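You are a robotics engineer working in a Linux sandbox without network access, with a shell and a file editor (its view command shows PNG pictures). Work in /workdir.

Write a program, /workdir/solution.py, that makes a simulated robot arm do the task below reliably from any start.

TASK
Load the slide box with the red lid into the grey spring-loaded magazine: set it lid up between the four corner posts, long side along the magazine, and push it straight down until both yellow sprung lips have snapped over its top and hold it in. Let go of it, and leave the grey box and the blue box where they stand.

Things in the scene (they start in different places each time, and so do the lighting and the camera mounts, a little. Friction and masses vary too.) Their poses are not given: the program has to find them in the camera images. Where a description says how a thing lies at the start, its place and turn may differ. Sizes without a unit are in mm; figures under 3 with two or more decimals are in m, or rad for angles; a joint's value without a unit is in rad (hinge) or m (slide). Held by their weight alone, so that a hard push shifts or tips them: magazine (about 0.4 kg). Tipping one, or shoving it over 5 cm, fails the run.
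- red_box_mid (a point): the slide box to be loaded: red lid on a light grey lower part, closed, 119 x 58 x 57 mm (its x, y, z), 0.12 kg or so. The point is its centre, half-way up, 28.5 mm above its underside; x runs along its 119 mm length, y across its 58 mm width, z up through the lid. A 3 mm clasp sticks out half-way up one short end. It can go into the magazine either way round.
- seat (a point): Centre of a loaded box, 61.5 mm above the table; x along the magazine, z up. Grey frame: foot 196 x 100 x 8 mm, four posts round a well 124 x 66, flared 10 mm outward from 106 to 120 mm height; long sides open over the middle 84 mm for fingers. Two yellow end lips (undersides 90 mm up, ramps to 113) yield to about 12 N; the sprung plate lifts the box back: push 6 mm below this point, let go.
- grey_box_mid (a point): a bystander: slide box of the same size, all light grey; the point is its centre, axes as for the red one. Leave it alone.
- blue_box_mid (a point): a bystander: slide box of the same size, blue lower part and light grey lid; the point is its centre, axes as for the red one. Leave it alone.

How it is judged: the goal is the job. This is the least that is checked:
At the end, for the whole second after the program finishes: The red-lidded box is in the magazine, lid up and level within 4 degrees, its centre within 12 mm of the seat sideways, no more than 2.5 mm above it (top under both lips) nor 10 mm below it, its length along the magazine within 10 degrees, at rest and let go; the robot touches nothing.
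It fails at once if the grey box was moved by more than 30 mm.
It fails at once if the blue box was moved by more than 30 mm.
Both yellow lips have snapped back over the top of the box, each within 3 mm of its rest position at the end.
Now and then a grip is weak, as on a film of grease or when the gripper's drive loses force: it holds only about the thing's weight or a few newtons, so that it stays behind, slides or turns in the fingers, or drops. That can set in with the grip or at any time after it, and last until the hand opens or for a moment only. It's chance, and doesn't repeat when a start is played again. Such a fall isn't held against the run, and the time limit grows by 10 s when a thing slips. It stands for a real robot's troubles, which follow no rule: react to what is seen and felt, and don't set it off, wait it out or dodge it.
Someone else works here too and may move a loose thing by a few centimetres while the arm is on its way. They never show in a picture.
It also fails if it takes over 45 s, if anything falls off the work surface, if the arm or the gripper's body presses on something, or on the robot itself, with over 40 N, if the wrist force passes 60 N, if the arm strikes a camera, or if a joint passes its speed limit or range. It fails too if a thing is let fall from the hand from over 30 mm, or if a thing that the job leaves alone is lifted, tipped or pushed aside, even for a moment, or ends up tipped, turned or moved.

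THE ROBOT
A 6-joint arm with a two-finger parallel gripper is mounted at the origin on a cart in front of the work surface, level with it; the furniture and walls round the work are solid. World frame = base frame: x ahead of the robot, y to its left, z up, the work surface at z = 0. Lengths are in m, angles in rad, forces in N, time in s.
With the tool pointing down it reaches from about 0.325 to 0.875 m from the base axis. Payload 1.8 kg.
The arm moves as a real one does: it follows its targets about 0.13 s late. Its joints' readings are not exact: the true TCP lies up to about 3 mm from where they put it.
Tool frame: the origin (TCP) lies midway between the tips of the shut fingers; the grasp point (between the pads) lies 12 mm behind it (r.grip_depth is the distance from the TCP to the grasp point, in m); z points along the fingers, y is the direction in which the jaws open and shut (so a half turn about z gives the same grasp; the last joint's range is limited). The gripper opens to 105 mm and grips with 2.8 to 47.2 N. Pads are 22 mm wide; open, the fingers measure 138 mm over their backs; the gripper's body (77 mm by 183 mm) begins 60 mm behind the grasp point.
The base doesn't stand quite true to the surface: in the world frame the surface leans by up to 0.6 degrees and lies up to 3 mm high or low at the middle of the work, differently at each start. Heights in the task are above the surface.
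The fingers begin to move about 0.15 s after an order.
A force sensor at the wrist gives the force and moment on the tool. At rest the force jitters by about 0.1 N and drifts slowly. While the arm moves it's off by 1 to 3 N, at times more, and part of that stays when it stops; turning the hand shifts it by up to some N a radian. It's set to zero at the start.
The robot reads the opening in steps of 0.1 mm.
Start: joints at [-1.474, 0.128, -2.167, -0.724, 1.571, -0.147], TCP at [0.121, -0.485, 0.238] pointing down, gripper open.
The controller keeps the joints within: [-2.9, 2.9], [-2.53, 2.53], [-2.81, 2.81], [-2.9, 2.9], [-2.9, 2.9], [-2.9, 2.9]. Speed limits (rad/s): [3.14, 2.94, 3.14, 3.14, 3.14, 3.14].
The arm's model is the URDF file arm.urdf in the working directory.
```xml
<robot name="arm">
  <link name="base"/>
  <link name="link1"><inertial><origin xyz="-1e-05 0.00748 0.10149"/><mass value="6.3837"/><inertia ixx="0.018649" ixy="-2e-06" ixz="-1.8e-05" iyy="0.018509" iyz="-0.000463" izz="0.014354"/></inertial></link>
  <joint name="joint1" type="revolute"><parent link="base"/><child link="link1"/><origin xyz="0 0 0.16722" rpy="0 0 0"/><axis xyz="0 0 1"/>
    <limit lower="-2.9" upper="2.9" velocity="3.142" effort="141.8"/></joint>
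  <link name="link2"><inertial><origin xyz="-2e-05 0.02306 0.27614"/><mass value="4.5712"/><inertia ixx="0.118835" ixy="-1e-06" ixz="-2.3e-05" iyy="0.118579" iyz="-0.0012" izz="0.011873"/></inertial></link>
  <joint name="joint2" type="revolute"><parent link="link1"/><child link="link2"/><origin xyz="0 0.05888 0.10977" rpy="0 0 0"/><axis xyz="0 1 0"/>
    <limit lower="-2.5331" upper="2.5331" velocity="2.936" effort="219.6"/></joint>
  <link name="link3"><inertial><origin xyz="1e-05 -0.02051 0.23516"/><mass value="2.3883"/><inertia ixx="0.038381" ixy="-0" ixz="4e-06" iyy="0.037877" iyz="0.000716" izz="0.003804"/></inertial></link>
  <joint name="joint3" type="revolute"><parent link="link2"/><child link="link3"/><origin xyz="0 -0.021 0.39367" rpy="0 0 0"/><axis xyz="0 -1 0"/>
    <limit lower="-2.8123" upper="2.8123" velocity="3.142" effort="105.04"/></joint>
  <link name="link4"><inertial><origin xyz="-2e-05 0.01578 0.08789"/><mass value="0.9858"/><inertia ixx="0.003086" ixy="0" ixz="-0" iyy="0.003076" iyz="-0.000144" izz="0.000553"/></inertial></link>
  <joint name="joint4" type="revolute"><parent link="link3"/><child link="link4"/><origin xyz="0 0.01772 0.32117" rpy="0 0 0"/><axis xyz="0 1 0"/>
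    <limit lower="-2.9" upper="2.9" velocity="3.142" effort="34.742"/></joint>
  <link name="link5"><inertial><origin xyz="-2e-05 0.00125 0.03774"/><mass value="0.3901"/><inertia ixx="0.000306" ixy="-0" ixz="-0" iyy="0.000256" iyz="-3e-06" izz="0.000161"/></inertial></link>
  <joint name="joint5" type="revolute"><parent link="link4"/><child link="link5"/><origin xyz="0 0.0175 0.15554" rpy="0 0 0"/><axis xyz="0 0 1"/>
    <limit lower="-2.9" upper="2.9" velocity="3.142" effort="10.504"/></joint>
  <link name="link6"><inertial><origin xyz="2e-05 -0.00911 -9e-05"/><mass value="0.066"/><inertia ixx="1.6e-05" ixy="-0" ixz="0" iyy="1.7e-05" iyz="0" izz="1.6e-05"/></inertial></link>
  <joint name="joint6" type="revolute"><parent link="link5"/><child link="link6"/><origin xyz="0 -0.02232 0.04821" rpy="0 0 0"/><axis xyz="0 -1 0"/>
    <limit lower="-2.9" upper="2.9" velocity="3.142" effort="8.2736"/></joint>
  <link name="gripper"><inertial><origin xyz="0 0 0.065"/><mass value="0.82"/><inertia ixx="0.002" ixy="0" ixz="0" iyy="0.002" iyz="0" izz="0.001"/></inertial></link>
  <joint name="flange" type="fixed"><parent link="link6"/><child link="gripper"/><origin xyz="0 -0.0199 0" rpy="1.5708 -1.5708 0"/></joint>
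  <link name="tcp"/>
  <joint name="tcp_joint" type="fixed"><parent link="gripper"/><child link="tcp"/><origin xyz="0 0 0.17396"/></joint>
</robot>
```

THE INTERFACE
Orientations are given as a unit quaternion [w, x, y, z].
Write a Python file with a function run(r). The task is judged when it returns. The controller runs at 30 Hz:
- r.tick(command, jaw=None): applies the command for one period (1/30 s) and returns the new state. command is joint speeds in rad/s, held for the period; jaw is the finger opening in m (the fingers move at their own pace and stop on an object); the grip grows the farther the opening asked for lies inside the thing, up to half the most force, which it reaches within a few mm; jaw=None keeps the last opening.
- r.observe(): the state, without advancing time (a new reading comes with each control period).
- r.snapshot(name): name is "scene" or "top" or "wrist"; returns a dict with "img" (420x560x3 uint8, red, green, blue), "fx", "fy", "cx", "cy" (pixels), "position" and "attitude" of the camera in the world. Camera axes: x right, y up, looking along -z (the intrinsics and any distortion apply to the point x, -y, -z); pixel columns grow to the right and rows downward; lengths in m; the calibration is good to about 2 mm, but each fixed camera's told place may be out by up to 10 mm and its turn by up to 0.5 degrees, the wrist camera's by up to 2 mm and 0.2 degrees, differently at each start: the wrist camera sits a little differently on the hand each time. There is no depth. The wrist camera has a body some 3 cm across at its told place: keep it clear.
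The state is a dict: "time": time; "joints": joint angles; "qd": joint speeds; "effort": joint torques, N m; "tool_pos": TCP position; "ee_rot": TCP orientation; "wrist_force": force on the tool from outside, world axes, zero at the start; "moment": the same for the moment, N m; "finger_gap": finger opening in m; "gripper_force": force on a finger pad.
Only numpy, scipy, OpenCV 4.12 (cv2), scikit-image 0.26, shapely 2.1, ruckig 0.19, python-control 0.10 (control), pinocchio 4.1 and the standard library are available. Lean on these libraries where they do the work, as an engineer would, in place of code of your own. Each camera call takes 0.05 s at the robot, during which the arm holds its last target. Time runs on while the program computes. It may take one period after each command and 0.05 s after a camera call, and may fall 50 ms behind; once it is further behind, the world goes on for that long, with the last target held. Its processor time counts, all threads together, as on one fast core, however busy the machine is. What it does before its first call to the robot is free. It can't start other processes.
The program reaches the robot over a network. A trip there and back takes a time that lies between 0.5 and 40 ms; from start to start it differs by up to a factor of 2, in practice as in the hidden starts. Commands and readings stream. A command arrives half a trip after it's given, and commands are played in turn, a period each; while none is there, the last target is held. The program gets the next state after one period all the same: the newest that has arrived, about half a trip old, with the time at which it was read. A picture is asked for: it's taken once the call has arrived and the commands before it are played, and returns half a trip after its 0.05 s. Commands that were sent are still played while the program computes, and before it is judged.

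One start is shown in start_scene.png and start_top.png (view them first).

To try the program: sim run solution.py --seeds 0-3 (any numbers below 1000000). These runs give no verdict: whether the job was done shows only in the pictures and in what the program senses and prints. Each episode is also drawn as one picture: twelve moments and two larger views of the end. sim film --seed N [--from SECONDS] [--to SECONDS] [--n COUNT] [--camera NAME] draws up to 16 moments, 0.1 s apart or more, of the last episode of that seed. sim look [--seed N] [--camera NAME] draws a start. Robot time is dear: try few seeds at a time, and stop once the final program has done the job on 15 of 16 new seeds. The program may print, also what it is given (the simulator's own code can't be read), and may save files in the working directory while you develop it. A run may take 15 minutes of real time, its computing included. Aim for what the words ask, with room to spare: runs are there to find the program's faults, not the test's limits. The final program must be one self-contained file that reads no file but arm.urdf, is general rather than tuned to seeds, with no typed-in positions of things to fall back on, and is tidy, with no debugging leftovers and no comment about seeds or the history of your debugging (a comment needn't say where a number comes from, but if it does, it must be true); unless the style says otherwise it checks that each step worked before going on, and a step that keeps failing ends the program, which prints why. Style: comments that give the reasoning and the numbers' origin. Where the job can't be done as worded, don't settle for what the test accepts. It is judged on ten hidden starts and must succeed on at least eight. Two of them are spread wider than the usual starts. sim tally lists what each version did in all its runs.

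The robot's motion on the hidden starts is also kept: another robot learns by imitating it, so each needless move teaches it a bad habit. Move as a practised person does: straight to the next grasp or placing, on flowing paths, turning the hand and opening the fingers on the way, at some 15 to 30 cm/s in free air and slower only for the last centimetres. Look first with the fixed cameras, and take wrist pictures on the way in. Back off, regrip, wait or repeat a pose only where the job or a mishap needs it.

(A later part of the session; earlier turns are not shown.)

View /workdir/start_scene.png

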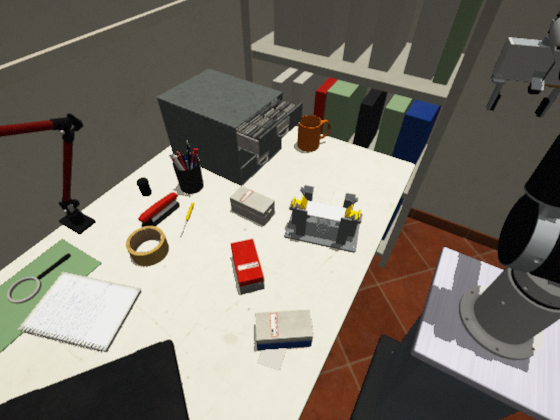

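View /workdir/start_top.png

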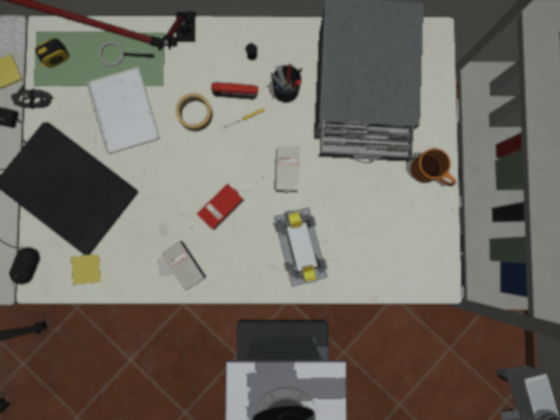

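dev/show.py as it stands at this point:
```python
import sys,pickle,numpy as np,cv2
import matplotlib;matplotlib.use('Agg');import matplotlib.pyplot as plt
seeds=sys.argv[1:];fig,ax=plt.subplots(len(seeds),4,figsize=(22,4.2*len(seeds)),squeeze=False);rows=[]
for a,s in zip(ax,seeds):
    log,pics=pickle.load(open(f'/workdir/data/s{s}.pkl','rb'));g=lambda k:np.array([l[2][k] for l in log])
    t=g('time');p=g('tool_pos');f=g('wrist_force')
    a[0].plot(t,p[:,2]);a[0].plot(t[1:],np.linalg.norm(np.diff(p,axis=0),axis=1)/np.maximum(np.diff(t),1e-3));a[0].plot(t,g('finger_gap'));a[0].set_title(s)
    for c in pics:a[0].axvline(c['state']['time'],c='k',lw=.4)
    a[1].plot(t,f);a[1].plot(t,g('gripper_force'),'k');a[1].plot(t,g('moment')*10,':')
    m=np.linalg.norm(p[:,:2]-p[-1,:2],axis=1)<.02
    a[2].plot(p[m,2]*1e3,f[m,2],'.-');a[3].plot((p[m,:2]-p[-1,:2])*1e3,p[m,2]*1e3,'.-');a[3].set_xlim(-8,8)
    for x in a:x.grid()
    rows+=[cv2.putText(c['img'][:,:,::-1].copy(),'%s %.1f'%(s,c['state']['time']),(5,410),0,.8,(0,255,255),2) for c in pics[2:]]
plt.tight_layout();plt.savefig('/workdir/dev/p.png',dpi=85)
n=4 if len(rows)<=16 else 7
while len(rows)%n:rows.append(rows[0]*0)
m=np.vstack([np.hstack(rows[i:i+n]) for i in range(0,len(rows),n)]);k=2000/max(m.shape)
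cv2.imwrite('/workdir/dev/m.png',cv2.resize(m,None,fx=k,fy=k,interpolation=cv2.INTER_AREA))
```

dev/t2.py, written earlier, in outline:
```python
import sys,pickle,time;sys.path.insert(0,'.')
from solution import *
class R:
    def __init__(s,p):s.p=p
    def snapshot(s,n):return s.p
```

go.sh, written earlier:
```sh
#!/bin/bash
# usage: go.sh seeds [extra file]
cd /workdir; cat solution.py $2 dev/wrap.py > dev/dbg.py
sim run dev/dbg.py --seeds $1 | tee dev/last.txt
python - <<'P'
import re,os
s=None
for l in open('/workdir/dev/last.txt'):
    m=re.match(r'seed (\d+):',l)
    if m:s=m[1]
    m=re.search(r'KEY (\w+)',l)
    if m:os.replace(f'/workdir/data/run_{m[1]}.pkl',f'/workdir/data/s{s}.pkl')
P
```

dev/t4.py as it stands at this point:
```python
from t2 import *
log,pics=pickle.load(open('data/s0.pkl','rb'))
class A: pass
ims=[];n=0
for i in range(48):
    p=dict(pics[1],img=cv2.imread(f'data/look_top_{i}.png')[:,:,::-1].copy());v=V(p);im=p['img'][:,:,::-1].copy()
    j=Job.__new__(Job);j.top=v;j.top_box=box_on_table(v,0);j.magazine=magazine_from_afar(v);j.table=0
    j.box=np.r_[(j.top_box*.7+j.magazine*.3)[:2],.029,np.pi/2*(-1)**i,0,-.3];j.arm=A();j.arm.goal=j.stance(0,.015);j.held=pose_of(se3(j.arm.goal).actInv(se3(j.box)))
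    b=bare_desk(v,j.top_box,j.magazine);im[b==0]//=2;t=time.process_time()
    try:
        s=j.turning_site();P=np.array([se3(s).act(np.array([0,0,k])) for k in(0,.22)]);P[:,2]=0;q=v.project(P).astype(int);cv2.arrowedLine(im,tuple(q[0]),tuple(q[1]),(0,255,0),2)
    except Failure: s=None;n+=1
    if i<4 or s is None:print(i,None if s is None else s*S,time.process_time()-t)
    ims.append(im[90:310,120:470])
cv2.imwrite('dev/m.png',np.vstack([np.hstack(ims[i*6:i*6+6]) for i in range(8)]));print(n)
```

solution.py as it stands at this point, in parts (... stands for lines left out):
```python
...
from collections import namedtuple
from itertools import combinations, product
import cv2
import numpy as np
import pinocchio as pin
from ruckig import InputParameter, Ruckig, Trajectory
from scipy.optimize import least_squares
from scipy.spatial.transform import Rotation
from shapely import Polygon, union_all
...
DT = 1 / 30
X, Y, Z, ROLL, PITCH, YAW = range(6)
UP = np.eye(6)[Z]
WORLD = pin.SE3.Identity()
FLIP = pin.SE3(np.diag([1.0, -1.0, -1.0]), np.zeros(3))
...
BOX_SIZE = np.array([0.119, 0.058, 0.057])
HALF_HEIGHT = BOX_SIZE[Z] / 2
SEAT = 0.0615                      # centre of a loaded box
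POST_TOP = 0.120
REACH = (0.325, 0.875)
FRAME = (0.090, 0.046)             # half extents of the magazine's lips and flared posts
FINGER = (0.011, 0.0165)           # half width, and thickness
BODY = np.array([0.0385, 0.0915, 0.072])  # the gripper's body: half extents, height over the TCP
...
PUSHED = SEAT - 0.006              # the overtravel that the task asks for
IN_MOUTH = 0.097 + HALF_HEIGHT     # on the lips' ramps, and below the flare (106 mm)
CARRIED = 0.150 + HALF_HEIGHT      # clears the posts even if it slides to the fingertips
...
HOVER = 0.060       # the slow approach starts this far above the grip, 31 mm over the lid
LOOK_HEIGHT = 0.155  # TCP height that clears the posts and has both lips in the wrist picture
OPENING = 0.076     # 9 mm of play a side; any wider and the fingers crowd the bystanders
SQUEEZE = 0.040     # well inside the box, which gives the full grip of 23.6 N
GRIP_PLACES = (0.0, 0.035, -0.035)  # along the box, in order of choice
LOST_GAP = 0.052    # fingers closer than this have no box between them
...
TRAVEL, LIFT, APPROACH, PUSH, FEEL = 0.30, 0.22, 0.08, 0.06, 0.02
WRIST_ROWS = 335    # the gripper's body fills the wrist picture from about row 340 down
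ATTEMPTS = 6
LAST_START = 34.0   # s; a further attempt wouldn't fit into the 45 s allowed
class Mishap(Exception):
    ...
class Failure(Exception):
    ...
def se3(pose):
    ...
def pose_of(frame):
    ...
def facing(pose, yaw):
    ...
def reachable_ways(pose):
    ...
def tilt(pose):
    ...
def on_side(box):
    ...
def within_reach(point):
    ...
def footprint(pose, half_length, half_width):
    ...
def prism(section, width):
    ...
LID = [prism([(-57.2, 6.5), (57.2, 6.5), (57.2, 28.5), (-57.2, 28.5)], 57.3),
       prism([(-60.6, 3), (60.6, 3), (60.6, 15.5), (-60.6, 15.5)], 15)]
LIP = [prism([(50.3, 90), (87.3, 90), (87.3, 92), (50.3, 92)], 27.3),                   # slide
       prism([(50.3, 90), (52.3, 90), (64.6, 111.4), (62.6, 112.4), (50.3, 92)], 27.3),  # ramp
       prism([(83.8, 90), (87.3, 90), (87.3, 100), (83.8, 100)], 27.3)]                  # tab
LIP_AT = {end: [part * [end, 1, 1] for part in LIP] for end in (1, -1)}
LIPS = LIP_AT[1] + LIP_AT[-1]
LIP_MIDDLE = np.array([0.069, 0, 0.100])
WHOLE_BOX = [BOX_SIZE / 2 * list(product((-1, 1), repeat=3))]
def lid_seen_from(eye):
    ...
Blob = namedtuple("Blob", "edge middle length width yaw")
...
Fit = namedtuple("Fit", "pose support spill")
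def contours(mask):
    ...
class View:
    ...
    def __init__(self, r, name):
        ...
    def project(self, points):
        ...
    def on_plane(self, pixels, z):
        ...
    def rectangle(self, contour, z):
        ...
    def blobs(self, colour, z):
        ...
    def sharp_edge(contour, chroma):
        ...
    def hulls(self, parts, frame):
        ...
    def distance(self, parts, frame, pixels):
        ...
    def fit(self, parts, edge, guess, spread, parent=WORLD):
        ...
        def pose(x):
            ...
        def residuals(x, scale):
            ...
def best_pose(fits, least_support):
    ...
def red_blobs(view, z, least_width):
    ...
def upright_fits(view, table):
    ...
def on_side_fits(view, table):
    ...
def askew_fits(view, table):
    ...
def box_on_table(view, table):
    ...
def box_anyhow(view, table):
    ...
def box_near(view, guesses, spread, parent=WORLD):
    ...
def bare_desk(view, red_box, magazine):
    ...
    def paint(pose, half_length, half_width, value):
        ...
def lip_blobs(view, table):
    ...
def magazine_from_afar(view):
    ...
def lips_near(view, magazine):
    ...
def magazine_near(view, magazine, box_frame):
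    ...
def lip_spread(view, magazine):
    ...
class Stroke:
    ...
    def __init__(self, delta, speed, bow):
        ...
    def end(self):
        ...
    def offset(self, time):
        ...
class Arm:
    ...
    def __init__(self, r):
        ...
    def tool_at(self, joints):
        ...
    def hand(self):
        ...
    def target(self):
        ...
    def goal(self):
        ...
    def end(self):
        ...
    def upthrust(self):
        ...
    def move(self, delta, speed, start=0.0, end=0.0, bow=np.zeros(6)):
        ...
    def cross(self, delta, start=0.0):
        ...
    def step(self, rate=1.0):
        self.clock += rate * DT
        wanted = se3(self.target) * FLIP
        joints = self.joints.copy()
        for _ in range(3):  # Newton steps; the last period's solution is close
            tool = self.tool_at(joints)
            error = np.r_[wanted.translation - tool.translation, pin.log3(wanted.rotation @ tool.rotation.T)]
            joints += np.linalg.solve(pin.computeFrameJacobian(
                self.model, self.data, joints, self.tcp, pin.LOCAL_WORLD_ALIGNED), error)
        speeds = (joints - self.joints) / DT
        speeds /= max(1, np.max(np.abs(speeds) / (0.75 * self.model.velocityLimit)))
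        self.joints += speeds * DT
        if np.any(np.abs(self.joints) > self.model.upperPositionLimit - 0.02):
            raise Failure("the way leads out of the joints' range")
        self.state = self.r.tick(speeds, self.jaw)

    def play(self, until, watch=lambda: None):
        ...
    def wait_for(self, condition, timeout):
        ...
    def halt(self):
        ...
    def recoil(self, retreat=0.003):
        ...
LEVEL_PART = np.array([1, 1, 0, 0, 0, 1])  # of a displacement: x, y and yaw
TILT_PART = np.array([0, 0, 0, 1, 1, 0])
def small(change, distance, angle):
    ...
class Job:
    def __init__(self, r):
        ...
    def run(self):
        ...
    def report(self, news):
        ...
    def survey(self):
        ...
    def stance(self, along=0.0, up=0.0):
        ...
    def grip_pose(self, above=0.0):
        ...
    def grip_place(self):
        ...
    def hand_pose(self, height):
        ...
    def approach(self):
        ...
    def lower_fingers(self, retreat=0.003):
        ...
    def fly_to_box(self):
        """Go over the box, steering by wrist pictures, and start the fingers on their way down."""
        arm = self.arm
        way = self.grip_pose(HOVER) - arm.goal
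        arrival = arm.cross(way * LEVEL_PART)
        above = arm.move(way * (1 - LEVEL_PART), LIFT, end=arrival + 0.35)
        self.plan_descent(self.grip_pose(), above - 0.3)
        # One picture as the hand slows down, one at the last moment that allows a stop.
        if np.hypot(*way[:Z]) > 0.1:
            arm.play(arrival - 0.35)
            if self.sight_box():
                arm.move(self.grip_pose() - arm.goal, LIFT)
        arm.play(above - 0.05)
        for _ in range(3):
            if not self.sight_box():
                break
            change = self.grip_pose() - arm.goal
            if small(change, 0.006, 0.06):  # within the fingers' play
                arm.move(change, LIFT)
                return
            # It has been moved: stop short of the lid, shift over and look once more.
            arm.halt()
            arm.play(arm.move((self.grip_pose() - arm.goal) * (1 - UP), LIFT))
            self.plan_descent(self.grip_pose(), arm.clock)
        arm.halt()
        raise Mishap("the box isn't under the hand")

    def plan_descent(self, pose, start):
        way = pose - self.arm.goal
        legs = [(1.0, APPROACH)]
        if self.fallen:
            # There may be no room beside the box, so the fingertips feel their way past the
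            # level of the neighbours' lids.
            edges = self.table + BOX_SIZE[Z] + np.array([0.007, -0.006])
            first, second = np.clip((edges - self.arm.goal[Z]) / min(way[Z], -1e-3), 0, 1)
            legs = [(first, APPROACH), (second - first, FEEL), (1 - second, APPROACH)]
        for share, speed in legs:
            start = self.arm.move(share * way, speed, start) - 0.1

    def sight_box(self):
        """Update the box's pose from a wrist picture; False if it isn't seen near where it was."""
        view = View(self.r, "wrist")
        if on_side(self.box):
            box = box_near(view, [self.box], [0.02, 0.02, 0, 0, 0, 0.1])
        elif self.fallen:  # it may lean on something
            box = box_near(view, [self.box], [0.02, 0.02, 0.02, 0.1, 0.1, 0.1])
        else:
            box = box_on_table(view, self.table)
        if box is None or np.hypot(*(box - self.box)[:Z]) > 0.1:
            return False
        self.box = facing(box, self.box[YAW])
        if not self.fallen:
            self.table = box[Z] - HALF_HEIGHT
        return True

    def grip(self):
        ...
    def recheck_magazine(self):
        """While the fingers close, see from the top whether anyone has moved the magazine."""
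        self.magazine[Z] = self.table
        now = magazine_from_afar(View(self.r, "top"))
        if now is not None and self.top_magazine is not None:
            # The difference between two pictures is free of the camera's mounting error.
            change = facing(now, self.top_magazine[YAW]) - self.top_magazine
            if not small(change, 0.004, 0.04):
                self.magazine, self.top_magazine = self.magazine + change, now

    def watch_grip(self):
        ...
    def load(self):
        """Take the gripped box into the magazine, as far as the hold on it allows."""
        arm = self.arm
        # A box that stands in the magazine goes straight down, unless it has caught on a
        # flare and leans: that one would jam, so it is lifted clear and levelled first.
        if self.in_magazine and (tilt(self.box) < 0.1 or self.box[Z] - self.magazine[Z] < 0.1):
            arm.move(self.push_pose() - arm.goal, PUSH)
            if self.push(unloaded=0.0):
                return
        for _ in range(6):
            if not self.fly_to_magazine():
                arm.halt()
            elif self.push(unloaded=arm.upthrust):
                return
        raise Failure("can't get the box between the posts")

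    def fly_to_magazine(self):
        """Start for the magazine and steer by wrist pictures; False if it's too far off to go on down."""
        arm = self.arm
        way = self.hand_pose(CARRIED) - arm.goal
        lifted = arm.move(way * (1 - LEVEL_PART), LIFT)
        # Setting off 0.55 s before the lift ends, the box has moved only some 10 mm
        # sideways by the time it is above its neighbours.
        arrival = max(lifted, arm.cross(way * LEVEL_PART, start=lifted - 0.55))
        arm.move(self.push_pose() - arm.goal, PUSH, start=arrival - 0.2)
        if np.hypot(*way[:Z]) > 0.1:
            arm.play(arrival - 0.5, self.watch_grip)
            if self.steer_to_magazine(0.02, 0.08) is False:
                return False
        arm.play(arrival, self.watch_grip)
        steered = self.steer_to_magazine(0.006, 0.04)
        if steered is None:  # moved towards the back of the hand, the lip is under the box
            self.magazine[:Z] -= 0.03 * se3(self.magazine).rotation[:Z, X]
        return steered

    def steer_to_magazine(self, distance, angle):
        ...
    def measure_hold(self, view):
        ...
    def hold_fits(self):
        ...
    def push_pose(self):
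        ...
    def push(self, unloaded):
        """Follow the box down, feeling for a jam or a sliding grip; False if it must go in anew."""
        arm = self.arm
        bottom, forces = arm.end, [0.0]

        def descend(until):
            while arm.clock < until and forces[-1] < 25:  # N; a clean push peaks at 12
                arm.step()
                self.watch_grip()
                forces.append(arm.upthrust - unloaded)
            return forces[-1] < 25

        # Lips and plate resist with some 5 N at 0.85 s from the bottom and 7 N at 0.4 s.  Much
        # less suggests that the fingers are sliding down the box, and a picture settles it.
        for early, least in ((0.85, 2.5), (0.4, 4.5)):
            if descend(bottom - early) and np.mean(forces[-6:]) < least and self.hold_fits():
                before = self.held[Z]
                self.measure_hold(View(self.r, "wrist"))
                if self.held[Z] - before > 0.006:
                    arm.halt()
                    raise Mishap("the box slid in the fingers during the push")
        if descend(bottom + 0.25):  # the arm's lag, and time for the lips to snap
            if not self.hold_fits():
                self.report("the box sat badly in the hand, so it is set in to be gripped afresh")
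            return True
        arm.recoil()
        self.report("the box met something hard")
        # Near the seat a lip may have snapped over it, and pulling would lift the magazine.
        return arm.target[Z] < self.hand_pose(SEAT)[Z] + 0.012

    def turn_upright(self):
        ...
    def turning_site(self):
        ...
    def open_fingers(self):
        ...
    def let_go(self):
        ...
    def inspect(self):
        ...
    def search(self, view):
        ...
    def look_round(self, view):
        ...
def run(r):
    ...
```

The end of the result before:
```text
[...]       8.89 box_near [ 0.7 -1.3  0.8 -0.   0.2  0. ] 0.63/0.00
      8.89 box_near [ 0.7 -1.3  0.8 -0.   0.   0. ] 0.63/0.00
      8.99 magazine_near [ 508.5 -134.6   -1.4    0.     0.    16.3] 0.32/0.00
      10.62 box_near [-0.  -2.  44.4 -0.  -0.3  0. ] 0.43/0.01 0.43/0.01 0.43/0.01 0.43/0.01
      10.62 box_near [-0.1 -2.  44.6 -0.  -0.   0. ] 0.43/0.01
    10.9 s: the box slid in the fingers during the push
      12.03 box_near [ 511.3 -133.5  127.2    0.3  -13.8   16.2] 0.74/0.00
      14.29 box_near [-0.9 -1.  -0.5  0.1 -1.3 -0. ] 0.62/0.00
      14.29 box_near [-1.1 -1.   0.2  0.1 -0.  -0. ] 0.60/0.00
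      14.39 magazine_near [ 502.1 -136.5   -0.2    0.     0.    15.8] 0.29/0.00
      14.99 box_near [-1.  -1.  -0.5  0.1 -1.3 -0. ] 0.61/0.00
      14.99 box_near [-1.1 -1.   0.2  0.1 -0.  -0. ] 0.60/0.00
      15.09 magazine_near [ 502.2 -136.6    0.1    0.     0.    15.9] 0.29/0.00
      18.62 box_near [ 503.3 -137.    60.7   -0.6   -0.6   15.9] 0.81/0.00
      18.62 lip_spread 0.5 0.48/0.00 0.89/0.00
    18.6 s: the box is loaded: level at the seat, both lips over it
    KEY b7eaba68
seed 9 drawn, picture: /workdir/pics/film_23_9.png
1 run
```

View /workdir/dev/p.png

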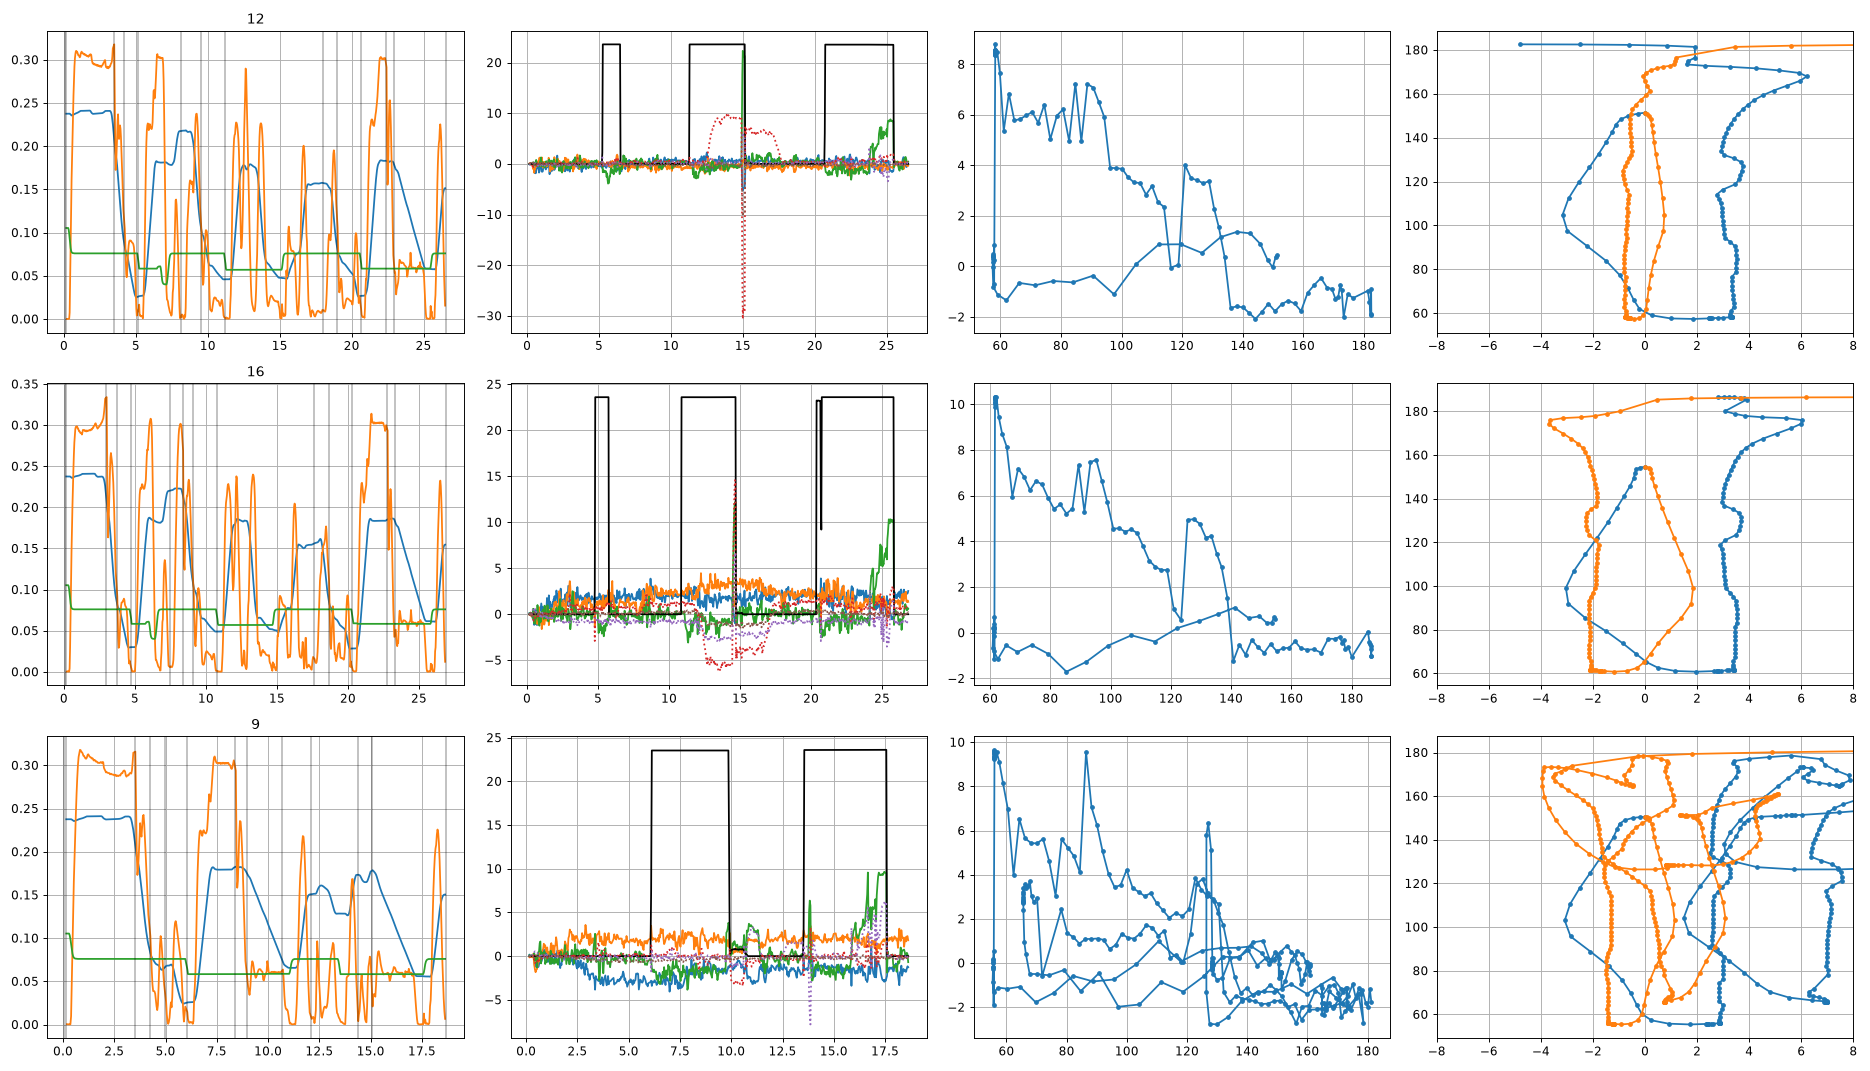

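```bash
cd /workdir; python - <<'E'
s=open('solution.py').read()
def rep(a,b):
    global s
    assert s.count(a)==1,a
    s=s.replace(a,b)
def between(a,b,new):
    global s
    i=s.index(a);j=s.index(b,i);s=s[:i]+new+s[j:]
between("        self.plan_descent(self.grip_pose(), above - 0.3)","        for _ in range(3):",'''        # One picture on the way down, about 13 cm over the lid, to bend the path by ...
        if np.hypot(*way[:Z]) > 0.1:
            arm.play(above - 0.45)
            if self.sight_box():
                above = max(above, arm.move(self.grip_pose(HOVER) - arm.goal, LIFT))
        self.plan_descent(above - 0.3)
        # ... and one at the last moment that allows a stop.
        arm.play(above - 0.05)
''')
rep("self.plan_descent(self.grip_pose(), arm.clock)","self.plan_descent(arm.clock)")
rep('''    def plan_descent(self, pose, start):
        way = pose - self.arm.goal''','''    def plan_descent(self, start):
        way = self.grip_pose() - self.arm.goal''')
rep("        elif self.fallen:  # it may lean on something\n","        elif tilt(self.box) > 0:  # it leans on something\n")
rep('''            change = facing(now, self.top_magazine[YAW]) - self.top_magazine
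            if not small(change, 0.004, 0.04):
                self.magazine, self.top_magazine = self.magazine + change, now
''','''            if not small(facing(now, self.top_magazine[YAW]) - self.top_magazine, 0.004, 0.04):
                self.magazine = facing(now, self.magazine[YAW]) + self.table * UP
                self.top_magazine = now
''')
between("        # Setting off 0.55 s","        arm.move(self.push_pose()",'''        # 0.7 s before the lift ends the box is about to clear its neighbours, and 0.3 s before,
        # the posts.  The stroke across takes 0.1 s to cover its first millimetre.
        beside_posts = footprint(arm.goal, *BOX_SIZE[:Z] / 2).distance(footprint(self.magazine, *FRAME)) < 0.08
        arrival = max(lifted, arm.cross(way * LEVEL_PART, start=lifted - (0.3 if beside_posts else 0.7)))
''')
rep("some 5 N at 0.85 s from","some 5 N at 0.65 s from")
rep("((0.85, 2.5), (0.4, 4.5))","((0.65, 3.3), (0.35, 4.5))")
rep("and 7 N at 0.4 s","and 7 N at 0.35 s")
open('solution.py','w').write(s)
E
for s in 44 39 42 14 25 47; do dev/go.sh $s | grep -v -e KEY -e drawn -e '^1 run' -e printed; done; python dev/show.py 44 39 42 14
```

View /workdir/dev/p.png

View /workdir/dev/m.png

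```text
seed 44: stopped at 3.63 s: the arm or the gripper's body pressed on something with over 40 N (gripper body/arm wrist3 on slide_drawers_c17) (3.63 s)
  peaks (forces smoothed over 0.04 s; joint_speed as a share of its limit): {'wrist_N': 40.6, 'joint_speed': 0.25}
      0.00 box_on_table [709.3  10.1  28.5   0.    0.  178.5] 0.89/0.00
      0.00 magazine_from_afar [ 435.1 -118.     0.     0.     0.  -153.1] 0.75/0.00
      3.12 box_on_table [699.1  11.4  24.4   0.    0.  178.7] 0.93/0.00
seed 39: ran (11.94 s)
  peaks (forces smoothed over 0.04 s; joint_speed as a share of its limit): {'wrist_N': 8.45, 'joint_speed': 0.39}
      0.00 box_on_table [588.7 213.2  28.5   0.    0.  130. ] 0.72/0.00
      0.00 magazine_from_afar [578.7 -67.    0.    0.    0.  169.1] 0.76/0.00
      3.36 box_on_table [582.5 216.8  28.9   0.    0.  131.1] 0.94/0.00
      3.83 box_on_table [583.2 216.2  29.6   0.    0.  131.1] 0.78/0.00
      4.83 magazine_from_afar [578.7 -67.    0.    0.    0.  169. ] 0.75/0.00
      6.36 box_near [ 1.3 -1.2  2.2  0.1  1.4 -0. ] 0.57/0.00
      6.36 box_near [ 1.5 -1.2  1.7  0.1  0.  -0. ] 0.57/0.00
      6.46 magazine_near [575.  -63.3  -0.1   0.    0.  -10.6] 0.87/0.00
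      6.92 box_near [ 1.2 -1.2  2.1  0.1  1.8 -0. ] 0.57/0.00
      6.92 box_near [ 1.5 -1.2  1.6  0.1  0.  -0. ] 0.58/0.00
      7.03 magazine_near [574.9 -63.1   0.8   0.    0.  -10.7] 0.29/0.00
      10.56 box_near [576.  -63.   60.8  -0.   -0.1 -10.6] 0.82/0.00
      10.56 lip_spread -0.4 0.54/0.00 0.94/0.00
    10.6 s: the box is loaded: level at the seat, both lips over it
seed 42: ran (13.28 s)
  peaks (forces smoothed over 0.04 s; joint_speed as a share of its limit): {'wrist_N': 9.73, 'joint_speed': 0.29}
      0.00 box_on_table [405.  370.7  28.5   0.    0.  170.3] 0.87/0.00
      0.00 magazine_from_afar [ 423.4 -235.7    0.     0.     0.  -168.8] 0.72/0.00
      3.65 box_on_table [398.4 372.2  31.1   0.    0.  170.6] 0.97/0.00
      4.12 box_on_table [399.  372.2  31.8   0.    0.  170.5] 0.81/0.00
      5.11 magazine_from_afar [ 423.4 -235.7    0.     0.     0.  -168.8] 0.72/0.00
      7.74 box_near [ 1.6  0.5  1.6  0.1  0.6 -0. ] 0.63/0.00
      7.74 box_near [ 1.7  0.5  1.3  0.1  0.  -0. ] 0.63/0.00
      7.84 magazine_near [ 422.4 -227.    -0.3    0.     0.    12. ] 0.49/0.00
      8.31 box_near [ 1.5  0.5  1.7  0.1  1.  -0. ] 0.63/0.00
      8.31 box_near [ 1.7  0.5  1.4  0.1  0.  -0. ] 0.63/0.00
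      8.41 magazine_near [ 421.8 -226.3    1.3    0.     0.    11.5] 0.31/0.00
      11.91 box_near [ 423.2 -226.6   61.6   -0.1   -1.4   11.7] 0.81/0.00
      11.91 lip_spread -0.3 0.56/0.00 0.94/0.00
    11.9 s: the box is loaded: level at the seat, both lips over it
seed 14: ran (12.88 s)
  peaks (forces smoothed over 0.04 s; joint_speed as a share of its limit): {'wrist_N': 8.4, 'joint_speed': 0.26}
      0.00 box_on_table [663.1 171.5  28.5   0.    0.   57.7] 0.74/0.00
      0.00 magazine_from_afar [ 597.6  -42.1    0.     0.     0.  -159.1] 0.69/0.00
      3.39 box_on_table [663.6 161.3  26.9   0.    0.   58.1] 0.97/0.00
      3.86 box_on_table [664.1 160.4  27.6   0.    0.   58.2] 0.78/0.00
      4.86 magazine_from_afar [ 597.6  -42.1    0.     0.     0.  -159.1] 0.69/0.00
      6.53 box_near [ 0.7 -0.9  1.2 -0.1 -0.2  0. ] 0.62/0.00
      6.53 box_near [ 0.6 -0.9  1.3 -0.1 -0.   0. ] 0.62/0.00
      6.62 magazine_near None 0.12/0.00
      7.08 box_near [ 0.7 -0.9  1.1 -0.1 -0.1  0. ] 0.62/0.00
      7.08 box_near [ 0.7 -0.9  1.1 -0.1 -0.   0. ] 0.62/0.00
      7.18 magazine_near [596.5 -51.1   0.6   0.    0.   21. ] 0.28/0.00
      7.92 box_near [ 0.7 -0.9  1.1 -0.1 -0.2  0. ] 0.62/0.00
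      7.92 box_near [ 0.7 -0.9  1.2 -0.1 -0.   0. ] 0.62/0.00
      8.02 magazine_near [596.3 -50.9   1.2   0.    0.   20.9] 0.33/0.00
      11.52 box_near [597.3 -50.5  60.9  -0.3  -0.5  20.8] 0.80/0.00
      11.52 lip_spread -0.5 0.52/0.00 0.94/0.00
    11.5 s: the box is loaded: level at the seat, both lips over it
seed 25: ran (12.64 s)
  peaks (forces smoothed over 0.04 s; joint_speed as a share of its limit): {'wrist_N': 8.74, 'joint_speed': 0.26}
      0.00 box_on_table [519.1 297.2  28.5   0.    0.   44.2] 0.69/0.00
      0.00 magazine_from_afar [ 478.4 -161.3    0.     0.     0.   172.9] 0.77/0.00
      3.49 box_on_table [524.8 303.1  27.1   0.    0.   44.4] 0.94/0.00
      3.96 box_on_table [525.3 302.2  26.7   0.    0.   44.5] 0.93/0.00
      4.97 magazine_from_afar [ 478.4 -161.3    0.     0.     0.   172.9] 0.77/0.00
      7.13 box_near [-0.8  0.8  0.6  0.   1.  -0.1] 0.57/0.00
      7.13 box_near [-0.7  0.8  0.2  0.   0.  -0.1] 0.57/0.00
      7.23 magazine_near [ 483.8 -156.5   -0.     0.     0.    -6.5] 0.48/0.00
      7.70 box_near [-1.   0.8  0.7  0.   1.5 -0.1] 0.57/0.00
      7.70 box_near [-0.7  0.8  0.2  0.   0.  -0.1] 0.57/0.00
      7.80 magazine_near [ 483.8 -156.3    1.9    0.     0.    -6.7] 0.32/0.00
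      11.27 box_near [ 484.9 -156.    61.9   -0.2   -0.1   -6.6] 0.81/0.00
      11.27 lip_spread -0.3 0.49/0.00 0.93/0.00
    11.3 s: the box is loaded: level at the seat, both lips over it
seed 47: ran (12.92 s)
  peaks (forces smoothed over 0.04 s; joint_speed as a share of its limit): {'wrist_N': 9.66, 'joint_speed': 0.61}
      0.00 box_on_table [381.8 248.   28.5   0.    0.   68.4] 0.84/0.00
      0.00 magazine_from_afar [598.3   3.    0.    0.    0.  157.4] 0.79/0.00
      3.27 box_on_table [371.1 240.7  20.1   0.    0.   68.6] 0.93/0.00
      3.77 box_on_table [371.5 238.5  21.5   0.    0.   68.6] 0.93/0.00
      4.73 magazine_from_afar [598.5   3.    0.    0.    0.  157.4] 0.78/0.00
      6.47 box_near [-0.3  0.2  2.3 -0.1  0.3 -0. ] 0.56/0.00
      6.47 box_near [-0.2  0.2  2.2 -0.1  0.  -0. ] 0.56/0.00
      6.58 magazine_near None 
      7.04 box_near [-0.3  0.1  2.3 -0.1  0.2 -0. ] 0.56/0.00
      7.04 box_near [-0.2  0.1  2.2 -0.1  0.  -0. ] 0.56/0.00
      7.15 magazine_near [589.7  -5.1  -4.8   0.    0.  -22. ] 0.29/0.00
      7.92 box_near [-0.3  0.2  2.3 -0.1  0.2 -0. ] 0.56/0.00
      7.92 box_near [-0.2  0.2  2.3 -0.1  0.  -0. ] 0.56/0.00
      8.02 magazine_near [588.9  -5.   -3.7   0.    0.  -22. ] 0.30/0.00
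      11.55 box_near [589.4  -5.4  57.2  -0.6  -0.2 -21.8] 0.82/0.00
      11.55 lip_spread 0.1 0.49/0.00 0.95/0.00
    11.6 s: the box is loaded: level at the seat, both lips over it
```

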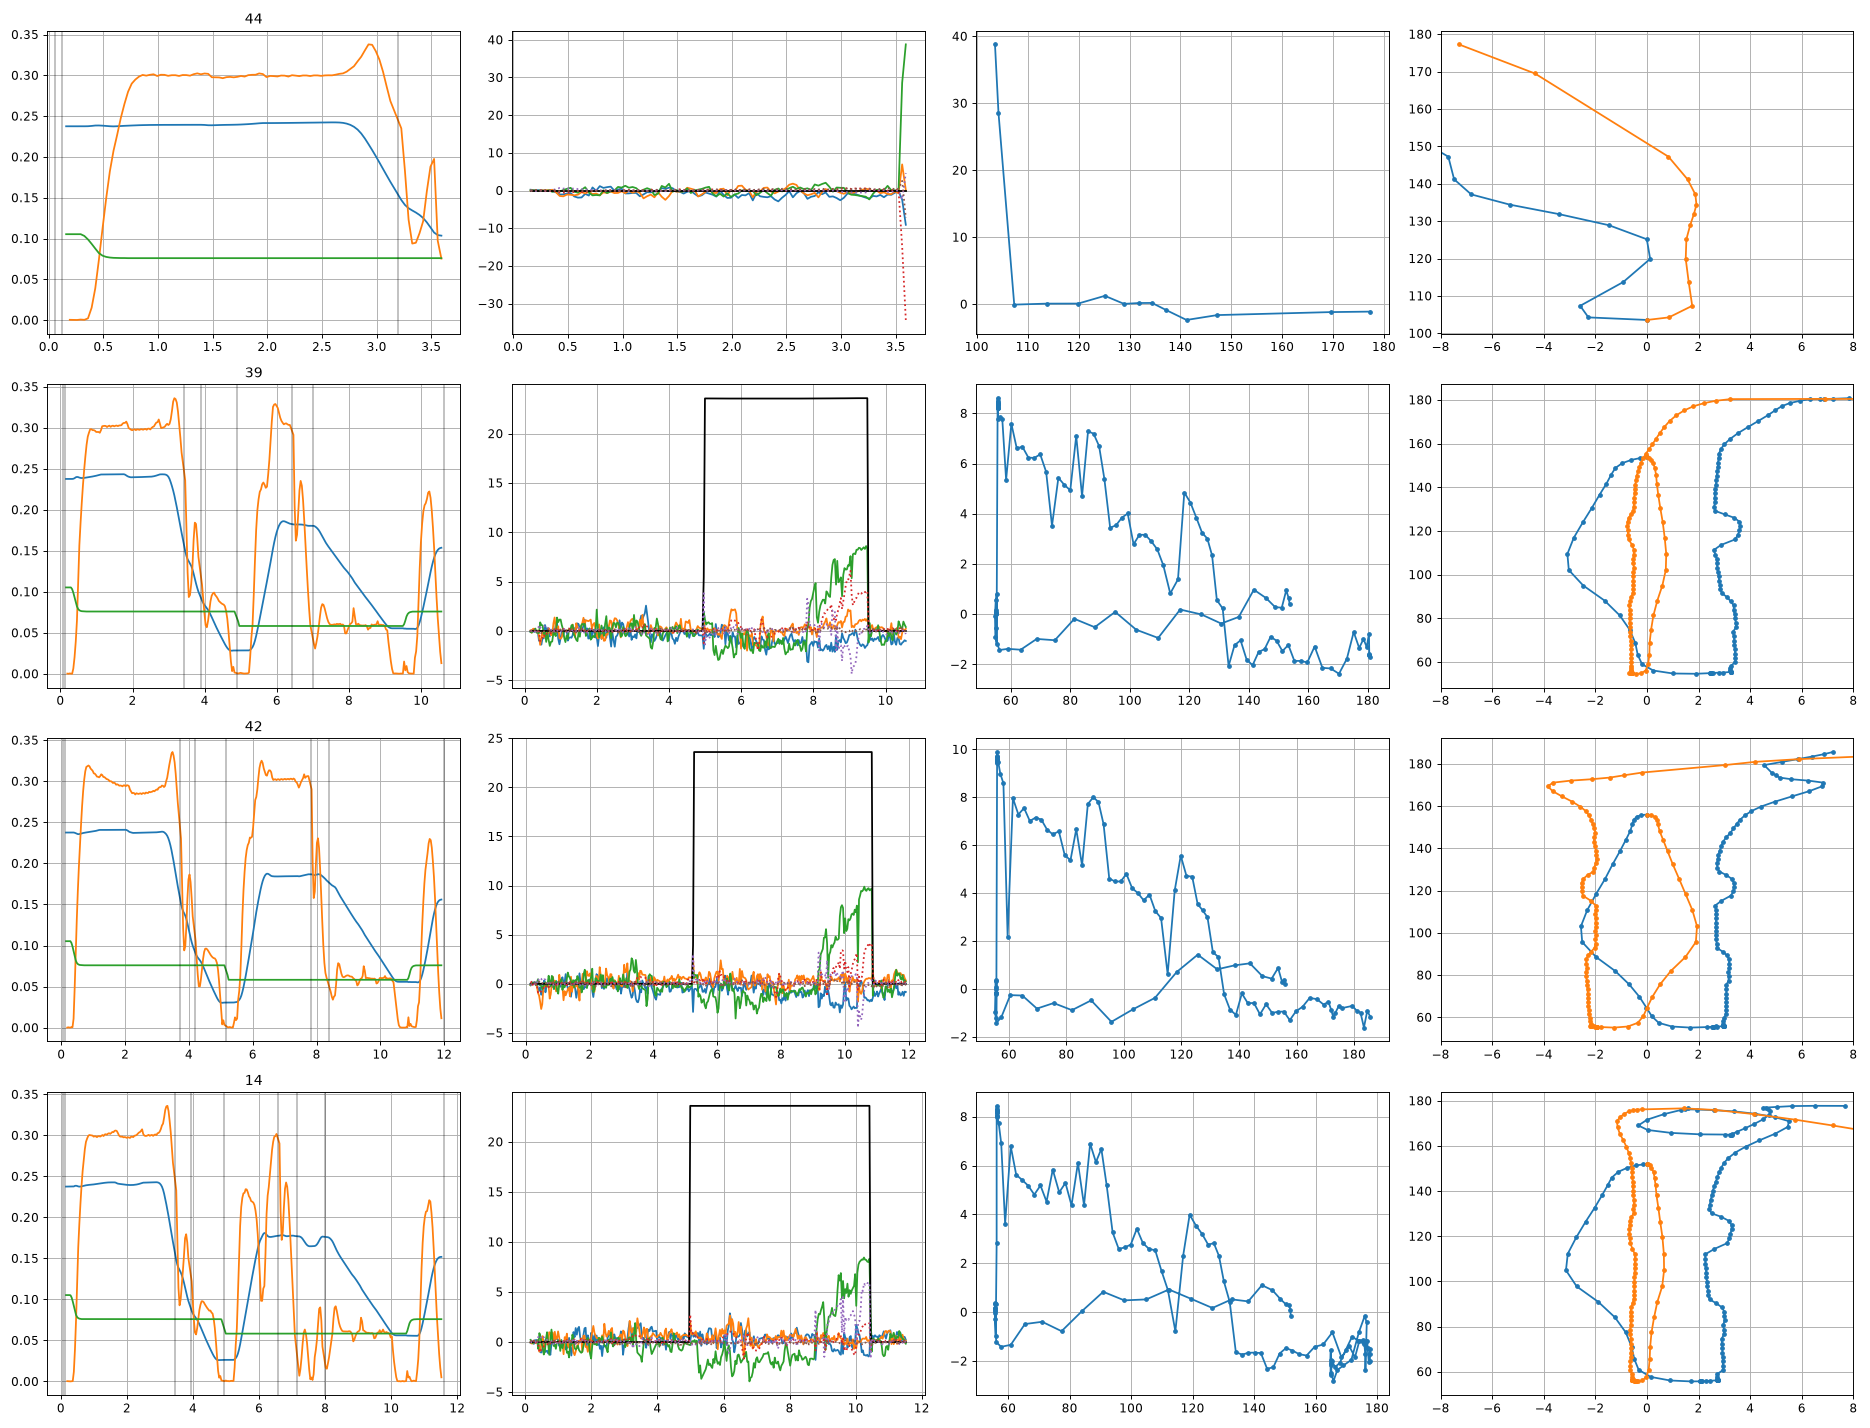

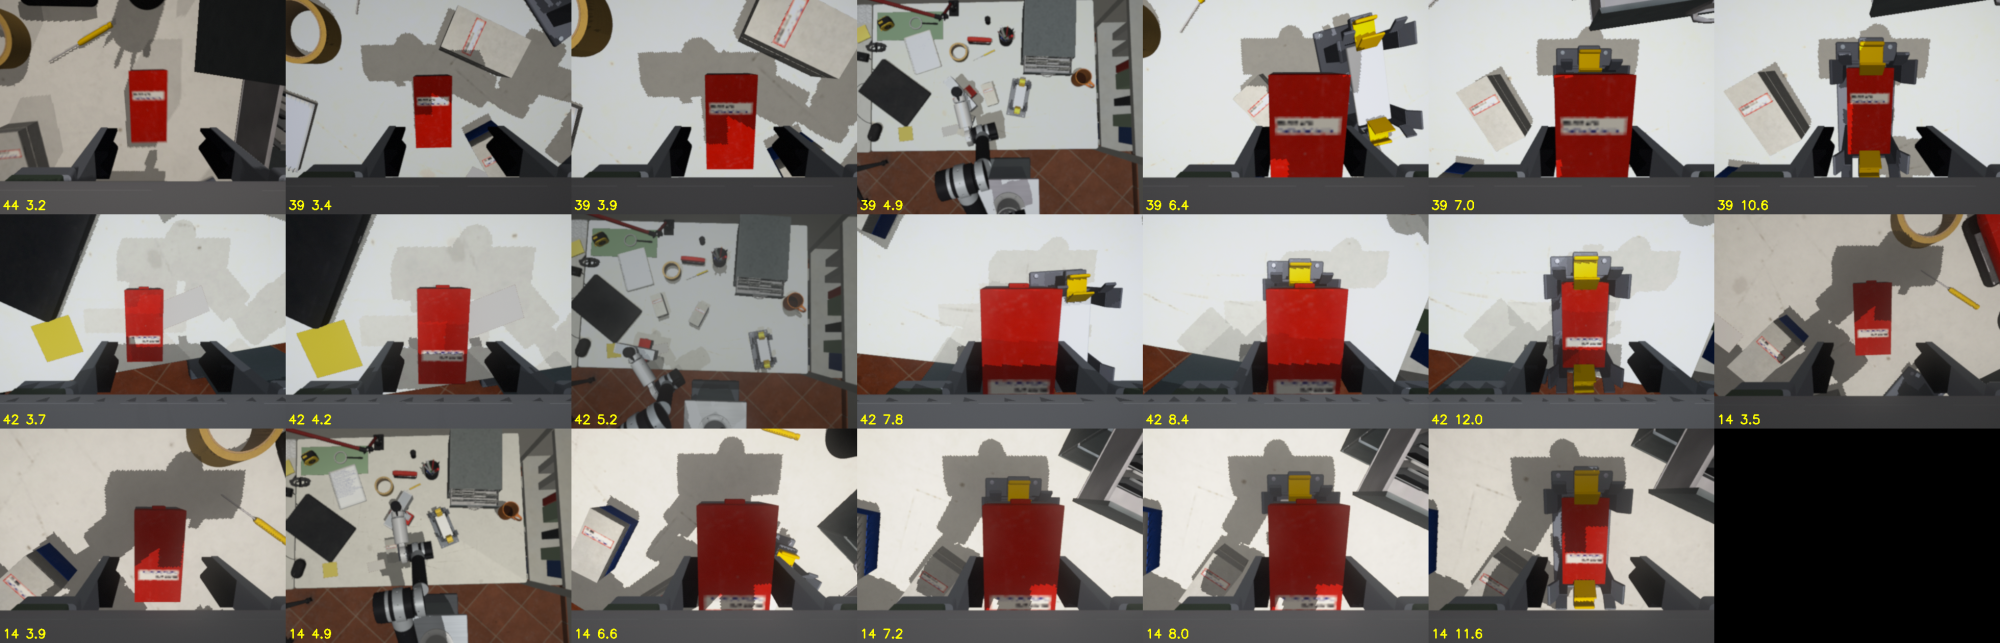

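```bash
cd /workdir; for s in $(seq 48 199); do p=$(sim look --seed $s --camera top | awk '{print $2}'); mv $p data/look_top_$s.png; done
cat > dev/t5.py <<'E'
from t2 import *
import shapely,matplotlib;matplotlib.use('Agg');import matplotlib.pyplot as plt
log,pics=pickle.load(open('data/s0.pkl','rb'));ref=pics[1]
g0=cv2.cvtColor(ref['img'],cv2.COLOR_RGB2GRAY);sift=cv2.SIFT_create(contrastThreshold=.01);k0,d0=sift.detectAndCompute(g0,None)
cab=shapely.box(.667,-.3,1.1,-.078);fig,ax=plt.subplots(figsize=(14,11));ax.plot(*cab.exterior.xy);out=[]
for i in range(200):
    im=cv2.imread(f'data/look_top_{i}.png')[:,:,::-1].copy();k,d=sift.detectAndCompute(cv2.cvtColor(im,cv2.COLOR_RGB2GRAY),None)
    m=[a for a,b in cv2.BFMatcher().knnMatch(d,d0,2) if a.distance<.75*b.distance]
    A,_=cv2.estimateAffine2D(np.float32([k[a.queryIdx].pt for a in m]),np.float32([k0[a.trainIdx].pt for a in m]))
    v=V(dict(ref,img=cv2.warpAffine(im,A,(560,420))));b,mg=box_on_table(v,0),magazine_from_afar(v)
    if b is None or mg is None:print('miss',i,b,mg);continue
    b[:2]+=[-.009,0];mg[:2]+=[-.007,0];f=footprint(b,*BODY[:2]);dd=f.distance(cab);dm=f.distance(footprint(mg,*FRAME))
    dc=footprint(mg,*BODY[:2]).distance(cab);cam=shapely.Point(se3(facing(mg,0)).act(np.array([.067,.015,0]))[:2]).distance(cab)
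    if dd<.04 or dm<.02 or cam<.03 or dc<.02:print(i,b*S,'cab %.0f mag %.0f | at magazine body %.0f cam %.0f'%(dd*1e3,dm*1e3,dc*1e3,cam*1e3))
    ax.plot(*footprint(b,.058,.029).exterior.xy,'r',lw=.4);ax.plot(*mg[:2],'b.');ax.plot(*b[:2],'r.')
ax.set_aspect(1);ax.grid();plt.savefig('dev/p.png')
E
python dev/t5.py
```

View /workdir/dev/p.png

```text
14 [667.8 165.9  28.5   0.    0.   57. ] cab 162 mag 76 | at magazine body 0 cam 68
36 [637.6  -1.8  28.5   0.    0.  176.7] cab 0 mag 72 | at magazine body 119 cam 98
39 [584.8 222.2  28.5   0.    0.  129.2] cab 249 mag 136 | at magazine body 55 cam 29
44 [698.5   9.2  28.5   0.    0.  177.5] cab 0 mag 138 | at magazine body 170 cam 191
50 [631.1 -31.8  28.5   0.    0.   77.2] cab 0 mag 0 | at magazine body 123 cam 146
51 [601.7  33.5  28.5   0.    0.   26. ] cab 37 mag 124 | at magazine body 156 cam 151
55 [577.9 -23.9  28.5   0.    0.   23.8] cab 17 mag 19 | at magazine body 143 cam 136
60 [596.9 -12.7  28.5   0.    0.   32.9] cab 1 mag 146 | at magazine body 173 cam 195
66 [683.5 222.5  28.5   0.    0.  153.6] cab 201 mag 76 | at magazine body 16 cam 93
70 [536.9  57.6  28.5   0.    0.   53.6] cab 94 mag 0 | at magazine body 56 cam 81
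77 [539.6  60.9  28.5   0.    0.   15.3] cab 90 mag 0 | at magazine body 171 cam 143
93 [646.9  44.6  28.5   0.    0.  158. ] cab 30 mag 93 | at magazine body 160 cam 137
101 [562.3 -35.4  28.5   0.    0.   71.2] cab 21 mag 63 | at magazine body 78 cam 58
135 [531.6  43.   28.5   0.    0.   35.7] cab 86 mag 8 | at magazine body 28 cam 53
139 [643.3  60.   28.5   0.    0.  146. ] cab 59 mag 4 | at magazine body 128 cam 101
140 [458.2 332.9  28.5   0.    0.   45.5] cab 362 mag 236 | at magazine body 50 cam 22
141 [680.3  32.8  28.5   0.    0.   39.1] cab 15 mag 116 | at magazine body 177 cam 154
144 [559.9 -26.   28.5   0.    0.   96.6] cab 27 mag 23 | at magazine body 151 cam 156
152 [677.6  -8.1  28.5   0.    0.   15.1] cab 0 mag 143 | at magazine body 167 cam 140
```

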